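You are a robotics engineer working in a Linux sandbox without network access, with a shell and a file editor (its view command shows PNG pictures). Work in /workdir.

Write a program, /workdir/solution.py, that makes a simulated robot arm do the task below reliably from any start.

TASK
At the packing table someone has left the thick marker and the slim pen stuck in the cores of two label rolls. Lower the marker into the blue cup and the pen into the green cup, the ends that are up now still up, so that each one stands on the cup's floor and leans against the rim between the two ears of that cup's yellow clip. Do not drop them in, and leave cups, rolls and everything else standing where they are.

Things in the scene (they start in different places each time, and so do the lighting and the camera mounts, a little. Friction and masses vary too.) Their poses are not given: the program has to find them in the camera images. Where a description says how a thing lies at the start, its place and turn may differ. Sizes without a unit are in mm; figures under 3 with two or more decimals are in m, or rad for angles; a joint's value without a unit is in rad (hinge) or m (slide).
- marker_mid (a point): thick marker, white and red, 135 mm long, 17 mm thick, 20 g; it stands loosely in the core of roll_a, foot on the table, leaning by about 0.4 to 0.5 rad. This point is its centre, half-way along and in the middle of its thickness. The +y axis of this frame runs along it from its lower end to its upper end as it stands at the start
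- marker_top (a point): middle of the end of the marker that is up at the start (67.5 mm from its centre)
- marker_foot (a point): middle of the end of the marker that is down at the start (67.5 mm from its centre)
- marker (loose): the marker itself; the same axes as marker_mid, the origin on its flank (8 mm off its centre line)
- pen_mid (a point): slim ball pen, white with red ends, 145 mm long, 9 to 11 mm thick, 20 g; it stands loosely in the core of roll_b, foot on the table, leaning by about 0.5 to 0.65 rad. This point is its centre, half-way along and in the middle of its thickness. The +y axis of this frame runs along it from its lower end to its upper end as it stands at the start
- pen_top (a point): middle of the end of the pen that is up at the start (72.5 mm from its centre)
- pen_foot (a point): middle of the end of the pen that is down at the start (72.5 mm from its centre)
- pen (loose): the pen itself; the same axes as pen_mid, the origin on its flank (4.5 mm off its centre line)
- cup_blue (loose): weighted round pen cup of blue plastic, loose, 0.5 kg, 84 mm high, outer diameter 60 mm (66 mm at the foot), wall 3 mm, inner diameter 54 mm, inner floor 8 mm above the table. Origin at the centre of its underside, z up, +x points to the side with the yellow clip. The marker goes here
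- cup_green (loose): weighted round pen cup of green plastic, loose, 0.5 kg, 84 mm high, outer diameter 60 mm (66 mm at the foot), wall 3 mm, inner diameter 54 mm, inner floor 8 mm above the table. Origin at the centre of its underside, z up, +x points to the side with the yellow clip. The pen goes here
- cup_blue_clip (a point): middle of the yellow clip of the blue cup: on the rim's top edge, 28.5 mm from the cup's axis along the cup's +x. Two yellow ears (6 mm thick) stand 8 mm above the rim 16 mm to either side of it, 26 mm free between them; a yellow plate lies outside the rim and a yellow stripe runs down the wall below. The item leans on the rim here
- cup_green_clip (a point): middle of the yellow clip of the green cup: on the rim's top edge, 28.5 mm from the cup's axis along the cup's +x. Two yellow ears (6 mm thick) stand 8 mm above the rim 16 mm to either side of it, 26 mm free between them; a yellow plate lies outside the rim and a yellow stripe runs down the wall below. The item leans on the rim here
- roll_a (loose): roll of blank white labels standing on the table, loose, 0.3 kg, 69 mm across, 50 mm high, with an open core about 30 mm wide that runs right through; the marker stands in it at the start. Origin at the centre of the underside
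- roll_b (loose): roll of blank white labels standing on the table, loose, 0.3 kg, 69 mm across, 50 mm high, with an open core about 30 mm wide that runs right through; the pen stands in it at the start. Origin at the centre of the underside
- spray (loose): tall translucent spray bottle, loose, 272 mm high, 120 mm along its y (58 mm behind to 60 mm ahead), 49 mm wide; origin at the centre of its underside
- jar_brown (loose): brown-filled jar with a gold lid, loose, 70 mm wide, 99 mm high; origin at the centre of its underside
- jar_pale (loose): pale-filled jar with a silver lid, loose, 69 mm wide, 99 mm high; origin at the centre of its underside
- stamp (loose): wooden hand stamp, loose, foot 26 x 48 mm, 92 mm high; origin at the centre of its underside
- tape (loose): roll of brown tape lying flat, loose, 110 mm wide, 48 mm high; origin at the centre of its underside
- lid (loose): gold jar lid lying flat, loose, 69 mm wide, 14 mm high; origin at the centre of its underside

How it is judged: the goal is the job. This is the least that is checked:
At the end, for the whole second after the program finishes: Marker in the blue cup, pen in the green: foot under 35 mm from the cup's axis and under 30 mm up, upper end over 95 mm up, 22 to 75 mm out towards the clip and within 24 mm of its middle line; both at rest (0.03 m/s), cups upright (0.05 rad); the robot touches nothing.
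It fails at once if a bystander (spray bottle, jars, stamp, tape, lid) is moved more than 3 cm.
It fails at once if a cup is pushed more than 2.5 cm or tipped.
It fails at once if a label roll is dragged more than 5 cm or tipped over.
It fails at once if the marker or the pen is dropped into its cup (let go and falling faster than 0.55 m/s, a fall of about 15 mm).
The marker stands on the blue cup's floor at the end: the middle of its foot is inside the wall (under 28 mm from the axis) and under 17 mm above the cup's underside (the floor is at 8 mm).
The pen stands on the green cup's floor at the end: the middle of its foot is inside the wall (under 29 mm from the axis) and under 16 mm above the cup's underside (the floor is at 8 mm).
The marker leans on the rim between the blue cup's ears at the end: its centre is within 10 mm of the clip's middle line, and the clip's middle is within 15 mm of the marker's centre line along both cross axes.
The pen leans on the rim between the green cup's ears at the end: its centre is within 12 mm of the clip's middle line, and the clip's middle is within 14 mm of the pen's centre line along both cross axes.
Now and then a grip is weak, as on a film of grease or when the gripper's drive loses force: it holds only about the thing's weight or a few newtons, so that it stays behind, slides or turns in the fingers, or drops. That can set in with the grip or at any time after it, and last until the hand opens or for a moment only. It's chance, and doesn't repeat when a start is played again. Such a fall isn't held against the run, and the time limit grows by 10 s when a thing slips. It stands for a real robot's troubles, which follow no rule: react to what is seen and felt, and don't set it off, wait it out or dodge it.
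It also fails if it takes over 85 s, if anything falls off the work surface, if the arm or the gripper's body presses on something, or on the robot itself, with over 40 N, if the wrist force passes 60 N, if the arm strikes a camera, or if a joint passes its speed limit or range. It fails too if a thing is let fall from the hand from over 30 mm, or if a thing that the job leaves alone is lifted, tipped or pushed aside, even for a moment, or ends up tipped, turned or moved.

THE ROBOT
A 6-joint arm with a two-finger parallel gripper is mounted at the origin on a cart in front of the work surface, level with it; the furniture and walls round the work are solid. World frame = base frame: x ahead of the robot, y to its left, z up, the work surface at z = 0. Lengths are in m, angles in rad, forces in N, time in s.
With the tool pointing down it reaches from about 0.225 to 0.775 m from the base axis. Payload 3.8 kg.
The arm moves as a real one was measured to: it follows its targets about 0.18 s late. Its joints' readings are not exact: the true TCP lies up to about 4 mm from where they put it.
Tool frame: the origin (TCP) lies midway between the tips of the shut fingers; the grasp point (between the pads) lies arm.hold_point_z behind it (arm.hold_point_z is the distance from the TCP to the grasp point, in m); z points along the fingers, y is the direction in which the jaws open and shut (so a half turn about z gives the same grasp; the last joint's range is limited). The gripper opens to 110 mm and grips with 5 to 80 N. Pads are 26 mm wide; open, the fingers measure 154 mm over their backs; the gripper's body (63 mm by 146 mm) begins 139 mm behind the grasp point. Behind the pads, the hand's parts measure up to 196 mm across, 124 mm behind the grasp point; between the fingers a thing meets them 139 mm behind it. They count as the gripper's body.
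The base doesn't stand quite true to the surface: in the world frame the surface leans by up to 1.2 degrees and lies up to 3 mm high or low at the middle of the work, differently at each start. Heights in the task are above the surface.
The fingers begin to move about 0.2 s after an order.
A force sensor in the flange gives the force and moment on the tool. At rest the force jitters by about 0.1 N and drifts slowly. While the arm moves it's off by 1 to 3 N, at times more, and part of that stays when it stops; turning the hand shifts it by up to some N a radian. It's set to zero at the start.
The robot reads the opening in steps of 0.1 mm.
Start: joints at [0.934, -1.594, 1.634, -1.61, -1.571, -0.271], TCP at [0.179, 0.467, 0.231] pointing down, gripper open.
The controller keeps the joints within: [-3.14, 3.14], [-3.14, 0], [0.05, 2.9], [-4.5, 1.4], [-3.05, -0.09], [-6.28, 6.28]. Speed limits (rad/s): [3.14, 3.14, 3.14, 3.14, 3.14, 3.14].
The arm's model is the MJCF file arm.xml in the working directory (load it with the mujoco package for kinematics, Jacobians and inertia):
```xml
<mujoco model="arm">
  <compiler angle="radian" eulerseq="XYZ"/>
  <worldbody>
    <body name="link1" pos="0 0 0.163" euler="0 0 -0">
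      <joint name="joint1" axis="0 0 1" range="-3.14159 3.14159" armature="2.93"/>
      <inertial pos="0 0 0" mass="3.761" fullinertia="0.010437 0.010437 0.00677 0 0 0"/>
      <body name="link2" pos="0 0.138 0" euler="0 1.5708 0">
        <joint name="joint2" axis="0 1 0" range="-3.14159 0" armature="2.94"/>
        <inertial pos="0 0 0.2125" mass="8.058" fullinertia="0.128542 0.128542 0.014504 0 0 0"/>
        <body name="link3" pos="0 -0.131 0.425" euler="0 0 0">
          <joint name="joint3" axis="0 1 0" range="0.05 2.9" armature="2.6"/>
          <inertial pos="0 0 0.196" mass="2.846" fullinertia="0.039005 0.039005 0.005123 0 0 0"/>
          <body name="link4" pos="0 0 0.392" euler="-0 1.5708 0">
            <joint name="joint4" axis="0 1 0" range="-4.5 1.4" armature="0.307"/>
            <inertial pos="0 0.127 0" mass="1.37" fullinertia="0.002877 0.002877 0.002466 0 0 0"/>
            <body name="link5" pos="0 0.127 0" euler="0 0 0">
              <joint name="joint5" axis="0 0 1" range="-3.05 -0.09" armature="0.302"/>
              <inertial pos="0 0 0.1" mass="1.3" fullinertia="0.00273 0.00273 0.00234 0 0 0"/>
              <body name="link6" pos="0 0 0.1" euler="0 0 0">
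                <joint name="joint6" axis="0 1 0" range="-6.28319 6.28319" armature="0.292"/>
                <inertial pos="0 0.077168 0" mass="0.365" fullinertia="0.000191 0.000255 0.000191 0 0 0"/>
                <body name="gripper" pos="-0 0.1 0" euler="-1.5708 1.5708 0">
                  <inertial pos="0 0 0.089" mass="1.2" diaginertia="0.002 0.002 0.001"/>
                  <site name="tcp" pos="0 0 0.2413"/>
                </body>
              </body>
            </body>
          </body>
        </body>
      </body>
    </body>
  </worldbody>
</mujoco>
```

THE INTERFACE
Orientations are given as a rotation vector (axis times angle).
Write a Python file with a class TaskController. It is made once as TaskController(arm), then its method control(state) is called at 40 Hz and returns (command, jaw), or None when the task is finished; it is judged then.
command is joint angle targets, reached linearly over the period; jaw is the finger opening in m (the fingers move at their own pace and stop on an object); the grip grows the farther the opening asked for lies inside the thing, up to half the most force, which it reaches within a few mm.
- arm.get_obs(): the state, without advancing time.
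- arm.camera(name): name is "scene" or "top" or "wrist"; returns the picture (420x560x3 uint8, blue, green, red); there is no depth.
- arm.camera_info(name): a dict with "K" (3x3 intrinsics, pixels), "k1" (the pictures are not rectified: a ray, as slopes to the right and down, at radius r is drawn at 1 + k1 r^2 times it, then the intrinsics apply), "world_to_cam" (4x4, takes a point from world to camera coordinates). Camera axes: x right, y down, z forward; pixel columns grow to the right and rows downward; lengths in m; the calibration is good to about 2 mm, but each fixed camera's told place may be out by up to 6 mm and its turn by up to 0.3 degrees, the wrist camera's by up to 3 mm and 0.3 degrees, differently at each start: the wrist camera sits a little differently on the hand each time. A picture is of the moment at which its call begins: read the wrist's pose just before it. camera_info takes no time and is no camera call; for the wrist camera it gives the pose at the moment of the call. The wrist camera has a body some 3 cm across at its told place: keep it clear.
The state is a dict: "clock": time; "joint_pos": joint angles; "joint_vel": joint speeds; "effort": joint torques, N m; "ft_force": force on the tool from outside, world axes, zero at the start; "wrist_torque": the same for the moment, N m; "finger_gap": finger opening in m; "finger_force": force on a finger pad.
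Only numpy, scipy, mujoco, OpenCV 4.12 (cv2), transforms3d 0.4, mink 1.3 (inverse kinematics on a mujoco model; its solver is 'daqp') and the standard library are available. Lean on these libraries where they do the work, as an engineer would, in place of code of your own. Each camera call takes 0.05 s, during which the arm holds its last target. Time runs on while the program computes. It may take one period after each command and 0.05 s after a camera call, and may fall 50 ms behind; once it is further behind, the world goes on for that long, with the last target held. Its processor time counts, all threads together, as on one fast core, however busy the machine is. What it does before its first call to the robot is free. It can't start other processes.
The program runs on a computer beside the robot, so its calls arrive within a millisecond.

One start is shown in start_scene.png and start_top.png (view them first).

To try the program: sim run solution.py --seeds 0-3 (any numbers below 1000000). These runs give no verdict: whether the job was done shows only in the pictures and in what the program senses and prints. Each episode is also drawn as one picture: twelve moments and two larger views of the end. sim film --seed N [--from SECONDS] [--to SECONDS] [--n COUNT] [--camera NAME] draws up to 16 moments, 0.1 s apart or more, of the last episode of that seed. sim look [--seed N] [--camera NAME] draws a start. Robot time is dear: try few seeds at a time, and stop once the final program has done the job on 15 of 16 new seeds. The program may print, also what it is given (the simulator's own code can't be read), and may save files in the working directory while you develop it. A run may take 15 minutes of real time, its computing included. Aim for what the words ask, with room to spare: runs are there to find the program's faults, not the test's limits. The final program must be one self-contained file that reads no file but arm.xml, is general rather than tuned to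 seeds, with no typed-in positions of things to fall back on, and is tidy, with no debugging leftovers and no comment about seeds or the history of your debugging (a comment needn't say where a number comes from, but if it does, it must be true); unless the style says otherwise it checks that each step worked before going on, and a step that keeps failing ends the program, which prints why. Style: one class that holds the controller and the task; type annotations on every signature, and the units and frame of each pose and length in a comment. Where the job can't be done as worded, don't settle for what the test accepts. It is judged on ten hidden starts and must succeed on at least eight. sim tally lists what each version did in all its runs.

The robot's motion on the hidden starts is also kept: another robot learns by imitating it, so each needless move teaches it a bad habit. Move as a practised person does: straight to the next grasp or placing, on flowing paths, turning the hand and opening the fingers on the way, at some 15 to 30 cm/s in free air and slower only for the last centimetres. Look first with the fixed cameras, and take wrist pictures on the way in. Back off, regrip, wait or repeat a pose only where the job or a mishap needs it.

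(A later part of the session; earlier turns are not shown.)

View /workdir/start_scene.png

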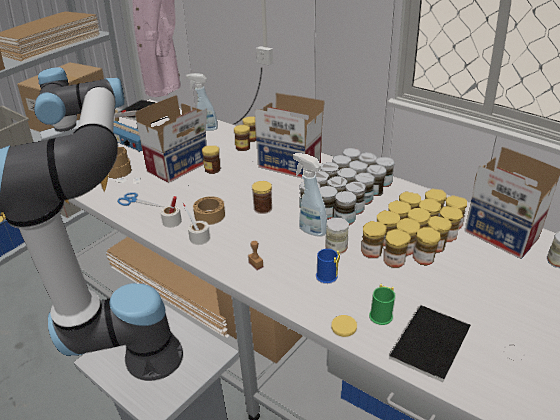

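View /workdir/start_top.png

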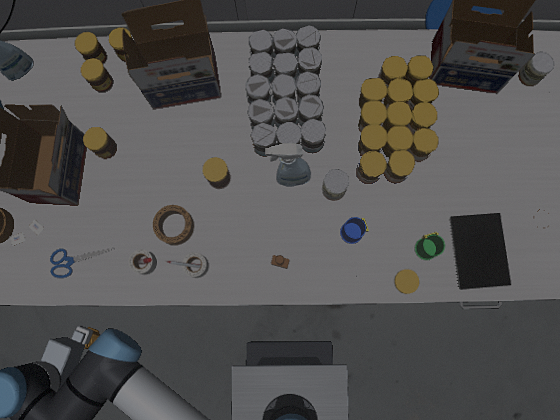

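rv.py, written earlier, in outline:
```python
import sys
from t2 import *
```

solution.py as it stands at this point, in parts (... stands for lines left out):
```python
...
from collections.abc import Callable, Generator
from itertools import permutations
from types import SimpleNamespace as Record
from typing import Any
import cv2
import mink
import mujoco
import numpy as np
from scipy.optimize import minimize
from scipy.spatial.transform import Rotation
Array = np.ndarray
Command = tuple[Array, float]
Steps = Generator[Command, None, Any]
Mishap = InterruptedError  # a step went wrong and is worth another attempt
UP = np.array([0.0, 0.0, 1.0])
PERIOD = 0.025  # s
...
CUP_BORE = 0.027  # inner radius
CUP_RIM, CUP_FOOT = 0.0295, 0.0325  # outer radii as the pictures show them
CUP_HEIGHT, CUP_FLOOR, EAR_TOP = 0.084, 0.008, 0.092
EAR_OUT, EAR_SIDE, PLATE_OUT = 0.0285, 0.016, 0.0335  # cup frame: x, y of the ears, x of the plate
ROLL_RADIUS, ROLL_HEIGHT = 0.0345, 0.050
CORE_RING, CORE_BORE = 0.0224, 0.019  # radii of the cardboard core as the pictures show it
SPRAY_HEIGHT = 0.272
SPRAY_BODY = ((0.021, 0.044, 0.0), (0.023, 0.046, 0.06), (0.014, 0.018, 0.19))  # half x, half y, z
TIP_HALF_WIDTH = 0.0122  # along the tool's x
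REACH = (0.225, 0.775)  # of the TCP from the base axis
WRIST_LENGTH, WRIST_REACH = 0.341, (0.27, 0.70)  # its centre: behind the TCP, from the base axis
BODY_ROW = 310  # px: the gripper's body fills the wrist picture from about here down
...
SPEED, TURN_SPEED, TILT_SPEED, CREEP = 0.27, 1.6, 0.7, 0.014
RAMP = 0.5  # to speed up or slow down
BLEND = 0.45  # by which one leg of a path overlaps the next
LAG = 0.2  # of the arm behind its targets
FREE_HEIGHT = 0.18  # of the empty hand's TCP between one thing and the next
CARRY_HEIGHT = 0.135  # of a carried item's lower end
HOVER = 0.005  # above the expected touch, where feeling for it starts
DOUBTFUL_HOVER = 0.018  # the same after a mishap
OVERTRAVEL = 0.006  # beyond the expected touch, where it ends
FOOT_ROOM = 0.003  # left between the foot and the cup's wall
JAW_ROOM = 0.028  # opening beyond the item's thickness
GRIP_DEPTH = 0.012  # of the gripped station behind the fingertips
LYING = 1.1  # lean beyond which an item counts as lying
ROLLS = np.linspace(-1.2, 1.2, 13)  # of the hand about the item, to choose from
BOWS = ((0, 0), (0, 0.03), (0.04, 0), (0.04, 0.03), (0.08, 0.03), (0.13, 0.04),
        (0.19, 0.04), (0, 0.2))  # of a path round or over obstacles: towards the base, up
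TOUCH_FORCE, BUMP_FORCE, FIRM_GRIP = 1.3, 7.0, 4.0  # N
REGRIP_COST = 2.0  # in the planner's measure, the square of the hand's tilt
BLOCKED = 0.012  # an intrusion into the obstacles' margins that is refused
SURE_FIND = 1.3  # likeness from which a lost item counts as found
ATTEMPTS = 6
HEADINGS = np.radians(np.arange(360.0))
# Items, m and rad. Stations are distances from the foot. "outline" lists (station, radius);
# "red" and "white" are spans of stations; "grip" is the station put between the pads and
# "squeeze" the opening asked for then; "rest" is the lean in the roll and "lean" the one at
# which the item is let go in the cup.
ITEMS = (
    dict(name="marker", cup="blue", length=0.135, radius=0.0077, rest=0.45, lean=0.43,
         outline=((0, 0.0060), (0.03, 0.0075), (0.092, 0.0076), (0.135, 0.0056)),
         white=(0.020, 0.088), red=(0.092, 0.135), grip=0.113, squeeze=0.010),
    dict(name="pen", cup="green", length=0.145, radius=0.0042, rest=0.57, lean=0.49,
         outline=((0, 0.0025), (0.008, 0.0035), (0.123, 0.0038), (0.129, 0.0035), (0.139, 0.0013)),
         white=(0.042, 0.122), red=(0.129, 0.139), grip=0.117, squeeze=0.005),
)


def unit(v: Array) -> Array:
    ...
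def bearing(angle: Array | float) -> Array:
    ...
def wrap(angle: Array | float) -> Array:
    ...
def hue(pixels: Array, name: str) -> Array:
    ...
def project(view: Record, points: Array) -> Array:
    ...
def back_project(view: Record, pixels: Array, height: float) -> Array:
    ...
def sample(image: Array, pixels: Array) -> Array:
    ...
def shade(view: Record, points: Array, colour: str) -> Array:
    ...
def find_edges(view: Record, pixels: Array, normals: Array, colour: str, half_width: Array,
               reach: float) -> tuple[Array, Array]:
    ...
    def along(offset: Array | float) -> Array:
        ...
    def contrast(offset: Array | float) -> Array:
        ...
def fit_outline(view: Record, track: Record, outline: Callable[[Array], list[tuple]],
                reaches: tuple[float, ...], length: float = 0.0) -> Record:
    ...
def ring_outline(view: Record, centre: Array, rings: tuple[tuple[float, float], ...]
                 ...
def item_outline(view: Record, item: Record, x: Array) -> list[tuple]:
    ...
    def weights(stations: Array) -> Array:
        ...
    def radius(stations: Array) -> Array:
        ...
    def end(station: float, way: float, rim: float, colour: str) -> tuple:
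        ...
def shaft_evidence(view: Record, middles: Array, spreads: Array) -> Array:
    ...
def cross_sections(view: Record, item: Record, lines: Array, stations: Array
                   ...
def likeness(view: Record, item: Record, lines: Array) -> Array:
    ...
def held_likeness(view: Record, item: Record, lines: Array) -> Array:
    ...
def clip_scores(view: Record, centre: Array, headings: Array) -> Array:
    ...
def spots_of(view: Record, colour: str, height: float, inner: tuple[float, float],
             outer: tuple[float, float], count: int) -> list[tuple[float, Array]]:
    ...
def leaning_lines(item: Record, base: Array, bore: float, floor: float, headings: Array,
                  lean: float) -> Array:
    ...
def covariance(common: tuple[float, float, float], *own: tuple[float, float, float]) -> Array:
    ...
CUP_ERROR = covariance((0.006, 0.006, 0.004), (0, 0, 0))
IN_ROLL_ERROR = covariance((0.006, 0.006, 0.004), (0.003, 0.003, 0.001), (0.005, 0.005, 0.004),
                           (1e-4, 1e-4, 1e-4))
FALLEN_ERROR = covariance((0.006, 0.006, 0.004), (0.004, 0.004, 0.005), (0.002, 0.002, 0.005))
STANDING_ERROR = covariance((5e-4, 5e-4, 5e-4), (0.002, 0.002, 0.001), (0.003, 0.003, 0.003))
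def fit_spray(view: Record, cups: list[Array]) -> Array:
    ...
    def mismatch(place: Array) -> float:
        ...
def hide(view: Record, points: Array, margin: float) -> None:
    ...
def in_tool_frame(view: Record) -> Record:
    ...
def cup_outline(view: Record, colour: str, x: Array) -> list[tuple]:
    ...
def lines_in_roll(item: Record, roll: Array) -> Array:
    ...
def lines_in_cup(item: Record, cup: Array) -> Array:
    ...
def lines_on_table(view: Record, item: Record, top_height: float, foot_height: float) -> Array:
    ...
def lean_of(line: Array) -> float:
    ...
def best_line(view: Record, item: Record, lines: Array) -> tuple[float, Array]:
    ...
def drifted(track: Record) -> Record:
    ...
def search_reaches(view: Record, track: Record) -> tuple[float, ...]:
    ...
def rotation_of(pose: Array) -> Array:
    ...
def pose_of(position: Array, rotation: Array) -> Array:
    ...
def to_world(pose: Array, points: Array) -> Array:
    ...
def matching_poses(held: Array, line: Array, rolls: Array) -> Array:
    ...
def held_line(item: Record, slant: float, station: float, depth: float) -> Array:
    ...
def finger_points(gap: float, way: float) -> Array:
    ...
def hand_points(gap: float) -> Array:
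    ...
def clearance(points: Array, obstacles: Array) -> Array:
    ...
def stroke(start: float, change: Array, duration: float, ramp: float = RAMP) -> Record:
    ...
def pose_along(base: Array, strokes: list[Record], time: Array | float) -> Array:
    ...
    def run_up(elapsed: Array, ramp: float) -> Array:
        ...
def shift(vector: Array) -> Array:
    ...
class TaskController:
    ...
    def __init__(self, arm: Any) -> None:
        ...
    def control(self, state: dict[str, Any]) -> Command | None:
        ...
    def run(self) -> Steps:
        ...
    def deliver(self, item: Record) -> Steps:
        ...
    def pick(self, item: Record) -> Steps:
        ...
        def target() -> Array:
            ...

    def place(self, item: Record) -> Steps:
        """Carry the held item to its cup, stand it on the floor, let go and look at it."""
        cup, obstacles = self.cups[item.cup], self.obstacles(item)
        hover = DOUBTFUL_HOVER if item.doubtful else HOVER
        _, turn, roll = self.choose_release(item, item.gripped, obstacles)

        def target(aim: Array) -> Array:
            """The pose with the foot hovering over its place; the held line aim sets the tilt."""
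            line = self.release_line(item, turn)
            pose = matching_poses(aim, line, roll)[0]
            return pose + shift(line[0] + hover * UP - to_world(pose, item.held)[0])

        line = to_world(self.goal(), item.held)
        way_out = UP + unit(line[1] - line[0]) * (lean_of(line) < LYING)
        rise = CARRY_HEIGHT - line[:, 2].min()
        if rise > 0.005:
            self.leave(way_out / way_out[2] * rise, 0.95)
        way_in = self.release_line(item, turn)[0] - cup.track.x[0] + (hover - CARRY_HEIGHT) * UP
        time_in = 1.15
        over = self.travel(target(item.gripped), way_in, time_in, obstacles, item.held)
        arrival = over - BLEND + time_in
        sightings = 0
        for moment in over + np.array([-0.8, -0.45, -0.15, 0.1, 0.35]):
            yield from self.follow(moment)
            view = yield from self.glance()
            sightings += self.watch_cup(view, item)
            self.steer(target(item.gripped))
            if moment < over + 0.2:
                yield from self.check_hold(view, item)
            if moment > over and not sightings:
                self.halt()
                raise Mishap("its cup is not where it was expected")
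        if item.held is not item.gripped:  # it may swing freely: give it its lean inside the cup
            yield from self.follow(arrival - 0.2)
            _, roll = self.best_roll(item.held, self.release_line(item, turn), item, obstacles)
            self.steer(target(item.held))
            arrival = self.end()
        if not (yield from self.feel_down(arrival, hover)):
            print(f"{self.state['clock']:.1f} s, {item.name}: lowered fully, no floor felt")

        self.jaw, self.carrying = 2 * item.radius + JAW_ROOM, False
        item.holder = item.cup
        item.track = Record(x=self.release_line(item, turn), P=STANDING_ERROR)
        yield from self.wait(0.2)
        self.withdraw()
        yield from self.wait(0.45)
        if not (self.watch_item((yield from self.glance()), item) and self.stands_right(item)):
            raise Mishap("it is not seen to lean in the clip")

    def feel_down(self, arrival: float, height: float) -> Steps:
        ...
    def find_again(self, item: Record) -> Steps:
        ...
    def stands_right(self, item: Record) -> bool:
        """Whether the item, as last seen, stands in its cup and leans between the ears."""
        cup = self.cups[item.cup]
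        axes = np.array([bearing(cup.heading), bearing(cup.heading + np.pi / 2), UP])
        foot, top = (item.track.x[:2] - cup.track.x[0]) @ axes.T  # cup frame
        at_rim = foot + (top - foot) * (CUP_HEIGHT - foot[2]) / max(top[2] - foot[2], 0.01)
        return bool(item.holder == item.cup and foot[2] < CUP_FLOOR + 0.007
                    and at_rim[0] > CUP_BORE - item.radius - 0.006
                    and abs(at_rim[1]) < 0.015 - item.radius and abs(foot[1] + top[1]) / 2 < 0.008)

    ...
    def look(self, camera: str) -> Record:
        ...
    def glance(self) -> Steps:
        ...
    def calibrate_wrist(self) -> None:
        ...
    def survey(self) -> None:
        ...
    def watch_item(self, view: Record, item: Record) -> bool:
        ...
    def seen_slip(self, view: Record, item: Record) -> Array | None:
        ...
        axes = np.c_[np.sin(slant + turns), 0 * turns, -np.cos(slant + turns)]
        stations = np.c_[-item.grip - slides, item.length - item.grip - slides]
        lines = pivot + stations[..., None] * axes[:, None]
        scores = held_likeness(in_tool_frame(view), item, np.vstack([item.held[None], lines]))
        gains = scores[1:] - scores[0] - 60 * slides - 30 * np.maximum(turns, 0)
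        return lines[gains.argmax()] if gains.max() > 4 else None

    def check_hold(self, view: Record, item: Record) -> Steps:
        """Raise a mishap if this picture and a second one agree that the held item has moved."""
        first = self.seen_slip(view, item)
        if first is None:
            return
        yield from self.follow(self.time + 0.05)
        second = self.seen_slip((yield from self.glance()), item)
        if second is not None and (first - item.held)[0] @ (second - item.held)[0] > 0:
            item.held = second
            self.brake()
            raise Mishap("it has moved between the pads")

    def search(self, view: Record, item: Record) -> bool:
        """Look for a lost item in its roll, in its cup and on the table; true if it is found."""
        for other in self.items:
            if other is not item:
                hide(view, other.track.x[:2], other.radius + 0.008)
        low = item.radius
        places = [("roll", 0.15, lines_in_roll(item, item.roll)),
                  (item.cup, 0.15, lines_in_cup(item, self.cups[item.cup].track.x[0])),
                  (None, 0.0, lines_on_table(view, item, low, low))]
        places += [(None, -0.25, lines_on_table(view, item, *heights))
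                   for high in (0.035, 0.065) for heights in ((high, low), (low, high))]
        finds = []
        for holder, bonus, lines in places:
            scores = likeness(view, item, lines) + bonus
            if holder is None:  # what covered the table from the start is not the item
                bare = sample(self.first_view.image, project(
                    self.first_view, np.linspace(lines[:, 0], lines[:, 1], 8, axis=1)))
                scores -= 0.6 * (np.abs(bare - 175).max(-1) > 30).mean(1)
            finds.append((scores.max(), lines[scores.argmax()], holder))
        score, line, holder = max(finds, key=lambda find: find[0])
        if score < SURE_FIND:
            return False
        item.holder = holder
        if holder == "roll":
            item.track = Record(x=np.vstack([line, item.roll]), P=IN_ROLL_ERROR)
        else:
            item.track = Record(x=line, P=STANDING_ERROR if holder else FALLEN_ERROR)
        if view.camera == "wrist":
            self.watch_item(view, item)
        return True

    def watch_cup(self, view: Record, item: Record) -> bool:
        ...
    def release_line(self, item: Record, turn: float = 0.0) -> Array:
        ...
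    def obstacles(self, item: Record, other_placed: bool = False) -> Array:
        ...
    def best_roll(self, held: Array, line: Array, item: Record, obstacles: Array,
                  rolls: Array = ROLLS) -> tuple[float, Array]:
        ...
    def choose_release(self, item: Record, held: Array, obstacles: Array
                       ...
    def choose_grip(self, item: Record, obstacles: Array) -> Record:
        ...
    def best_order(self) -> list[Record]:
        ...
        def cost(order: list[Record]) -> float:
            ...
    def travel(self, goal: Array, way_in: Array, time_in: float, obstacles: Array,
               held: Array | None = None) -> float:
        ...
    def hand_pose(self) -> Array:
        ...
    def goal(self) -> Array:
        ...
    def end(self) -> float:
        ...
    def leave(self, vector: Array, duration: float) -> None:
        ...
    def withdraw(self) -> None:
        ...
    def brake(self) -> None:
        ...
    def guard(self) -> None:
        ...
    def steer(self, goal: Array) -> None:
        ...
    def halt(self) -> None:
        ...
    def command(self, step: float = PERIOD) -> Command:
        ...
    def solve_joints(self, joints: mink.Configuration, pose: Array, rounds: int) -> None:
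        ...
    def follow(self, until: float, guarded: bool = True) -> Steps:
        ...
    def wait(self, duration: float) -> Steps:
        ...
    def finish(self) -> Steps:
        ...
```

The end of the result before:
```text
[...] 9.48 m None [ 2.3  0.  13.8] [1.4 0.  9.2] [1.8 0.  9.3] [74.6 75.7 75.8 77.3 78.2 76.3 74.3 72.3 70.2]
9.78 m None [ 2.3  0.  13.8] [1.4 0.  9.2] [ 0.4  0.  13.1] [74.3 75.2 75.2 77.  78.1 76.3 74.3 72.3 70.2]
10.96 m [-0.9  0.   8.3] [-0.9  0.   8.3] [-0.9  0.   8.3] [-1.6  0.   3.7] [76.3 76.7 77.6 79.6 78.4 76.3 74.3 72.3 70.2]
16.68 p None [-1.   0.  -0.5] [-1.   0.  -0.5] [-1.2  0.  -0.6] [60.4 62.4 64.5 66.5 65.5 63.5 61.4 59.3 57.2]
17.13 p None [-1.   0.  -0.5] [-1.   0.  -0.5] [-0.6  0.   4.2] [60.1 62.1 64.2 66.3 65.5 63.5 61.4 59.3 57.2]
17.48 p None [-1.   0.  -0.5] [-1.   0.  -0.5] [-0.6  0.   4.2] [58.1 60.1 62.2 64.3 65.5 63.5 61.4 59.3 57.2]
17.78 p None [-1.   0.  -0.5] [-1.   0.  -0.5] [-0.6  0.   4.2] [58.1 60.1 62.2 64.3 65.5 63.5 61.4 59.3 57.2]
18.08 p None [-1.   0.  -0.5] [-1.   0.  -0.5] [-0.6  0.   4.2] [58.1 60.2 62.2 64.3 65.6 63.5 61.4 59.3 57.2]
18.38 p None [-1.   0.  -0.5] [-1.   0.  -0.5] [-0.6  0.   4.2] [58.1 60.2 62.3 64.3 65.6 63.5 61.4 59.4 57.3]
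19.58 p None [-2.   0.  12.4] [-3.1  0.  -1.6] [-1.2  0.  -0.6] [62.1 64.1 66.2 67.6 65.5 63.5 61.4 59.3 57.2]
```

```bash
cd /workdir; cat > t9.py <<'E'
from rv import *
import glob
np.set_printoptions(precision=1,suppress=True,linewidth=190)
for f in (sys.argv[1:] or sorted(glob.glob('d/run*'))):
  log,pics,V,c=load(f);print(f,'max cpu %d'%(1e3*max(l[2] for l in log[1:])) if len(log)>1 else '')
  for (s0,c0,_),(s1,c1,_) in zip(log,log[1:]):
    if c0 and c1 and c0[1]<.012<c1[1] and s1['finger_force']>1:
        k=int(c0[1]<.008);p=[p for p in pics if p['obs']['clock']<=s1['clock']][-1];I=p['items'][k];c.state=s1
        h=I.gripped if hasattr(I,'gripped') else I.held.x;cup=p['cups'][I.cup];ax=np.array([bearing(cup.heading),bearing(cup.heading+np.pi/2),UP])
        print('  %.1f'%s1['clock'],I.name,'grip %.0fN'%s1['finger_force'],'foot at release',((to_world(c.hand_pose(),h)-cup.track.x[0])@ax.T)[0]*1e3,end=' ')
        q=[p for p in pics if p['obs']['clock']>s1['clock']]
        if q and hasattr(q[0]['items'][k].track,'support'):
            x=(q[0]['items'][k].track.x[:2]-cup.track.x[0])@ax.T;print('seen',x.ravel()*1e3,'rim',(x[0]+(x[1]-x[0])*(.084-x[0,2])/(x[1,2]-x[0,2]))[:2]*1e3,round(q[0]['items'][k].track.support,2),end='')
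        print()
E
python t9.py; L=1 python rv.py d/run_0.289_-0.005.pk 9.3 12.6 | awk 'NR<5||NR%3==0'
```

```text
d/run_0.277_-0.018.pk max cpu 54
  7.7 pen grip 12N foot at release [-21.   -1.8   9.2] seen [-20.9  -2.3   8.9  49.9  -8.2 135.3] rim [21.2 -5.8] 0.71
  16.0 marker grip 21N foot at release [-18.6  -0.4   8. ] seen [-18.5  -0.5  10.9  39.6  -0.6 132.8] rim [16.3 -0.6] 0.84
d/run_0.286_0.015.pk 
d/run_0.289_-0.005.pk max cpu 227
  7.5 pen grip 27N foot at release [-20.7  -2.1  11. ] seen [-22.7   2.2   9.4  47.3  -2.2 136.3] rim [18.4 -0.4] 0.67
  15.7 marker grip 40N foot at release [-21.2  -0.2  16.1] seen [-19.2   4.7  10.8  37.3   5.7 133.4] rim [14.5  5.3] 0.84
d/run_0.292_0.011.pk max cpu 51
  10.7 pen grip 25N foot at release [-24.4  -1.9  12.9] 
d/run_0.304_-0.017.pk max cpu 94
  7.0 pen grip 24N foot at release [-21.7  -1.7   8.1] seen [-20.3  -0.9   9.6  51.1  -2.5 135.8] rim [21.8 -1.8] 0.97
  15.5 marker grip 37N foot at release [-20.1   2.7  10.9] seen [-19.4   2.5  10.5  36.5  -3.9 133.3] rim [14.1 -1.3] 0.82
d/run_0.319_0.011.pk max cpu 121
  19.6 pen grip 17N foot at release [-19.8  -0.1   6.7] 
9.40 marker tcp [592.7  36.4 176. ] [634.3 118.8   7.1 636.9  53.3 125.1 634.4 100.8   3.8] 0.92
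9.68 marker tcp [618.   57.2 148.3] [633.1 119.    7.9 636.1  53.3 125.9 633.6 100.8   4.6] 0.91
9.95 marker tcp [634.2  64.3 111.1] [632.1 119.    8.7 635.3  53.3 126.6 633.  100.8   5.3] 0.92
12.55 marker tcp [517.5 254.8 224.6] held [-45.3  -0.1  95.7   7.2  -0.3 -28.6] 0.81 cup [481.8 394.2   0.3] 0.81 82.0
9.325 [585.6  24.4 178.6] [-4.   1.9  0.4] [-20.3  94.6   8.8] 45.3 0.0 45.4 0
9.400 [592.7  36.4 176. ] [-5.5  2.4  0.7] [-17.8  95.5  11.8] 45.3 0.0 45.4 28
9.525 [604.8  49.7 166.7] [-5.8  1.8  1.6] [-31.1  96.5   9.9] 45.3 0.0 45.4 1
9.600 [611.7  54.2 158.5] [-5.5  2.5  1.6] [-47.1  91.9   8.1] 45.3 0.0 45.4 0
9.675 [618.   57.2 148.3] [-4.9  1.5  1.1] [-60.4  91.4   4.7] 45.3 0.0 45.4 25
9.800 [626.6  60.9 129.9] [-5.3  0.7  0.5] [-66.1  95.    4.8] 45.3 0.0 45.4 0
9.875 [630.9  62.8 119.9] [-4.2  0.9  0.5] [-67.3  94.8   4.9] 45.3 0.0 45.4 0
9.950 [634.2  64.3 111.1] [-4.6  0.4  0.7] [-67.1  94.    6.1] 45.3 0.0 45.4 29
10.075 [637.6  66.1 101.3] [-5.6  1.  -0.4] [-69.7  95.6   5.8] 45.3 0.0 45.4 0
10.150 [638.6  66.7  98.4] [-5.2  0.6 -0.2] [-67.4  95.8   4.5] 45.3 0.0 45.4 1
10.225 [639.   66.9  97. ] [-5.3  1.3 -0.1] [-68.5  95.8   7.6] 45.3 0.0 10.0 0
10.300 [639.1  67.   96.6] [-4.9  0.8  0.7] [-69.7  95.6   5.9] 45.3 0.0 10.0 1
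10.375 [639.   67.1  96.5] [-5.4  0.8  0.6] [-67.7  94.1   6.4] 45.3 0.0 10.0 0
10.450 [638.9  67.1  96.5] [-5.1  0.8  0.9] [-68.2  94.1   5.3] 28.4 0.0 10.0 0
10.525 [638.9  67.1  96.5] [-5.1  0.8  0.5] [-67.3  94.8   7.2] 13.8 4.7 10.0 0
10.600 [638.9  67.2  96.5] [-4.9  0.9  0.6] [-62.4  91.    7.1] 11.9 40.0 10.0 0
10.675 [638.9  67.2  96.6] [-5.1  1.   0.9] [-62.   91.6   5.6] 11.9 40.0 10.0 11
10.750 [638.9  67.2  96.5] [-5.   1.1  0.7] [-63.   90.3   5.9] 11.9 40.0 10.0 1
10.825 [638.9  67.1  96.7] [-4.9  1.1  0.4] [-66.3  96.7   5.7] 11.9 40.0 10.0 1
10.900 [638.8  66.9  97.6] [-4.8  1.4 -0.2] [-70.8 101.3   6. ] 11.9 40.0 10.0 1
10.975 [638.8  66.  100.8] [-4.7  1.5 -1.6] [-71.  103.9   8.6] 11.9 40.0 10.0 1
11.050 [638.8  64.3 107.4] [-4.9  2.1 -1.6] [-71.5 106.8   7.4] 11.9 40.0 10.0 0
11.125 [639.1  61.5 118. ] [-5.5  2.  -2.4] [-71.  104.7   9.2] 11.9 40.0 10.0 0
11.200 [639.5  57.7 132.4] [-6.3  1.4 -0.4] [-71.4 105.5   9.3] 11.9 40.0 10.0 1
11.275 [640.   53.2 149.5] [-5.1  1.   0.4] [-73.1 102.3   7.7] 11.9 40.0 10.0 0
11.350 [640.3  48.6 167.7] [-5.1  0.8  0.3] [-76.6  94.4   3.2] 11.9 40.0 10.0 0
11.425 [639.8  45.4 184.8] [-4.8 -0.1  0.2] [-82.1  89.7  -1.5] 11.9 40.0 10.0 0
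11.500 [638.   45.2 199.1] [-4.6 -0.2  0.5] [-86.4  85.6  -4.6] 11.9 40.0 10.0 0
11.575 [634.2  48.8 209.8] [-4.7 -0.7  0.2] [-87.1  84.5  -4.2] 11.9 40.0 10.0 0
11.650 [628.4  56.8 216.5] [-4.5  0.1  0.2] [-83.7  83.4  -4.3] 11.9 40.0 10.0 0
11.725 [620.6  68.7 220.1] [-5.5 -1.1  0. ] [-78.   83.6   0.3] 11.9 40.0 10.0 1
11.800 [611.2  83.2 221.8] [-5.7 -1.2 -0.8] [-68.7  82.5   2.5] 11.9 40.0 10.0 0
11.875 [600.8  98.9 222.6] [-6.4  0.8 -0.9] [-63.4  82.8   5.4] 11.9 40.0 10.0 0
11.950 [589.8 115.2 223.1] [-4.7  0.6 -0.3] [-59.8  81.7   7.1] 11.9 40.0 10.0 0
12.025 [578.6 131.7 223.4] [-6.3  0.5 -0.4] [-56.3  79.5   7.9] 11.9 40.0 10.0 2
12.100 [567.5 148.4 223.5] [-6.2  0.1 -1.1] [-54.5  75.9   7.1] 11.9 40.0 10.0 0
12.175 [556.8 165.2 223.7] [-7.3 -0.1 -1.2] [-50.6  75.2  10.1] 11.9 40.0 10.0 0
12.250 [546.8 182.3 223.9] [-6.3 -1.   0.2] [-48.2  74.2   9.4] 11.9 40.0 10.0 0
12.325 [537.7 199.8 223.9] [-6.9 -0.4 -1.1] [-45.7  69.1   8.6] 11.9 40.0 10.0 0
12.400 [529.8 217.6 224.2] [-7.4 -1.2 -0.8] [-44.2  66.6   9.9] 11.9 40.0 10.0 0
12.475 [523.1 236.  224.4] [-8.2 -2.8 -0.3] [-41.5  62.8   9.4] 11.9 40.0 10.0 1
12.550 [517.5 254.8 224.6] [-7.7 -2.5 -1.6] [-38.5  57.2  10. ] 11.9 40.0 10.0 35
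```

```bash
cd /workdir; python - <<'E'
exec(open('ed.py').read())
between("    def check_hold(","    def search(",'''    def check_hold(self, view: Record, item: Record) -> Steps:
        """Take up a small shift of the held item; a large one, seen twice, is a mishap."""
        for confirming in (False, True):
            line = self.seen_slip(view, item)
            if line is None:
                return
            if abs(line[0, 0] - item.held[0, 0]) < SMALL_SLIP:
                item.held, item.doubtful = line, True
                return
            if confirming:
                item.held = line
                self.brake()
                raise Mishap("it has turned between the pads")
            yield from self.follow(self.time + 0.05)
            view = yield from self.glance()

''')
rep("BLOCKED = ","SMALL_SLIP = 0.009  # swing of a held item's foot that is corrected without stopping\nBLOCKED = ")
rep("DOUBTFUL_HOVER = 0.018  # the same after a mishap","DOUBTFUL_HOVER = 0.016  # the same after a slip or a mishap")
rep("        hover = DOUBTFUL_HOVER if item.doubtful else HOVER\n","")
rep('''        def target(aim: Array)''','''        def hover() -> float:
            return DOUBTFUL_HOVER if item.doubtful else HOVER

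        def target(aim: Array)''')
rep("line[0] + hover * UP","line[0] + hover() * UP");rep("(hover - CARRY","(hover() - CARRY");rep("feel_down(arrival, hover))","feel_down(arrival, hover()))")
rep('''            self.steer(target(item.gripped))
            if moment < over + 0.2:
                yield from self.check_hold(view, item)
''','''            yield from self.check_hold(view, item)
            self.steer(target(item.gripped))
''')
rep('''        if item.held is not item.gripped:  # it may swing freely: give it its lean inside the cup
''','''        if abs(item.held[0, 0] - item.gripped[0, 0]) > SMALL_SLIP:
            # It may be swinging freely, so it is given its lean only once it is inside the cup.
''')
rep("CUP_BORE - item.radius - 0.006","CUP_BORE - item.radius - 0.008")
rep("squeeze=0.010)","squeeze=0.0105)")
rep("        if score < SURE_FIND:","        self.dbg=(round(float(score),2),holder,line)\n        if score < SURE_FIND:")
save()
E
cat > t10.py <<'E'
from rv import *
import glob,copy
for f in sorted(glob.glob('d/run*')):
  log,pics,V,c=load(f)
  if len(pics)<4: continue
  print(f);c.first_view=V[1]
  for k in(0,1):
    out=[]
    for p,v in list(zip(pics,V))[1:]:
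        c.items=copy.deepcopy(p['items']);c.cups=p['cups'];v=copy.deepcopy(v);v.camera='x'
        for it,sh in zip(c.items,ITEMS): vars(it).update(sh)
        for it in c.items:
            hide(v,it.track.x[:2],.015)
        if p['obs']['finger_force']>1: hide(v,to_world(v.pose,np.array([[-.07,0,.09],[-.04,0,.1],[0,0,0]])),.012)
        t=time.process_time();c.search(v,c.items[k]);out.append(c.dbg[0])
    print(' ',k,sorted(out)[-6:],round(time.process_time()-t,2))
E
python t10.py
```

```text
d/run_0.277_-0.018.pk
  0 [0.48, 0.48, 0.51, 0.51, 0.55, 0.69] 0.14
  1 [0.75, 0.79, 0.87, 0.89, 0.93, 1.0] 0.11
d/run_0.289_-0.005.pk
  0 [0.79, 0.87, 0.89, 0.92, 1.0, 1.17] 0.1
  1 [0.91, 0.91, 0.92, 0.98, 1.04, 1.16] 0.09
d/run_0.292_0.011.pk
  0 [0.32, 0.32, 0.4, 0.67, 0.71, 0.81] 0.18
  1 [0.54, 0.63, 0.64, 0.77, 0.92, 1.18] 0.18
d/run_0.304_-0.017.pk
  0 [0.55, 0.58, 0.58, 0.63, 0.64, 0.66] 0.12
  1 [0.8, 0.82, 0.86, 0.87, 0.93, 0.94] 0.2
d/run_0.319_0.011.pk
  0 [0.56, 0.56, 0.58, 0.7, 0.83, 0.83] 0.1
  1 [0.9, 0.92, 0.97, 0.98, 1.0, 1.0] 0.11
```

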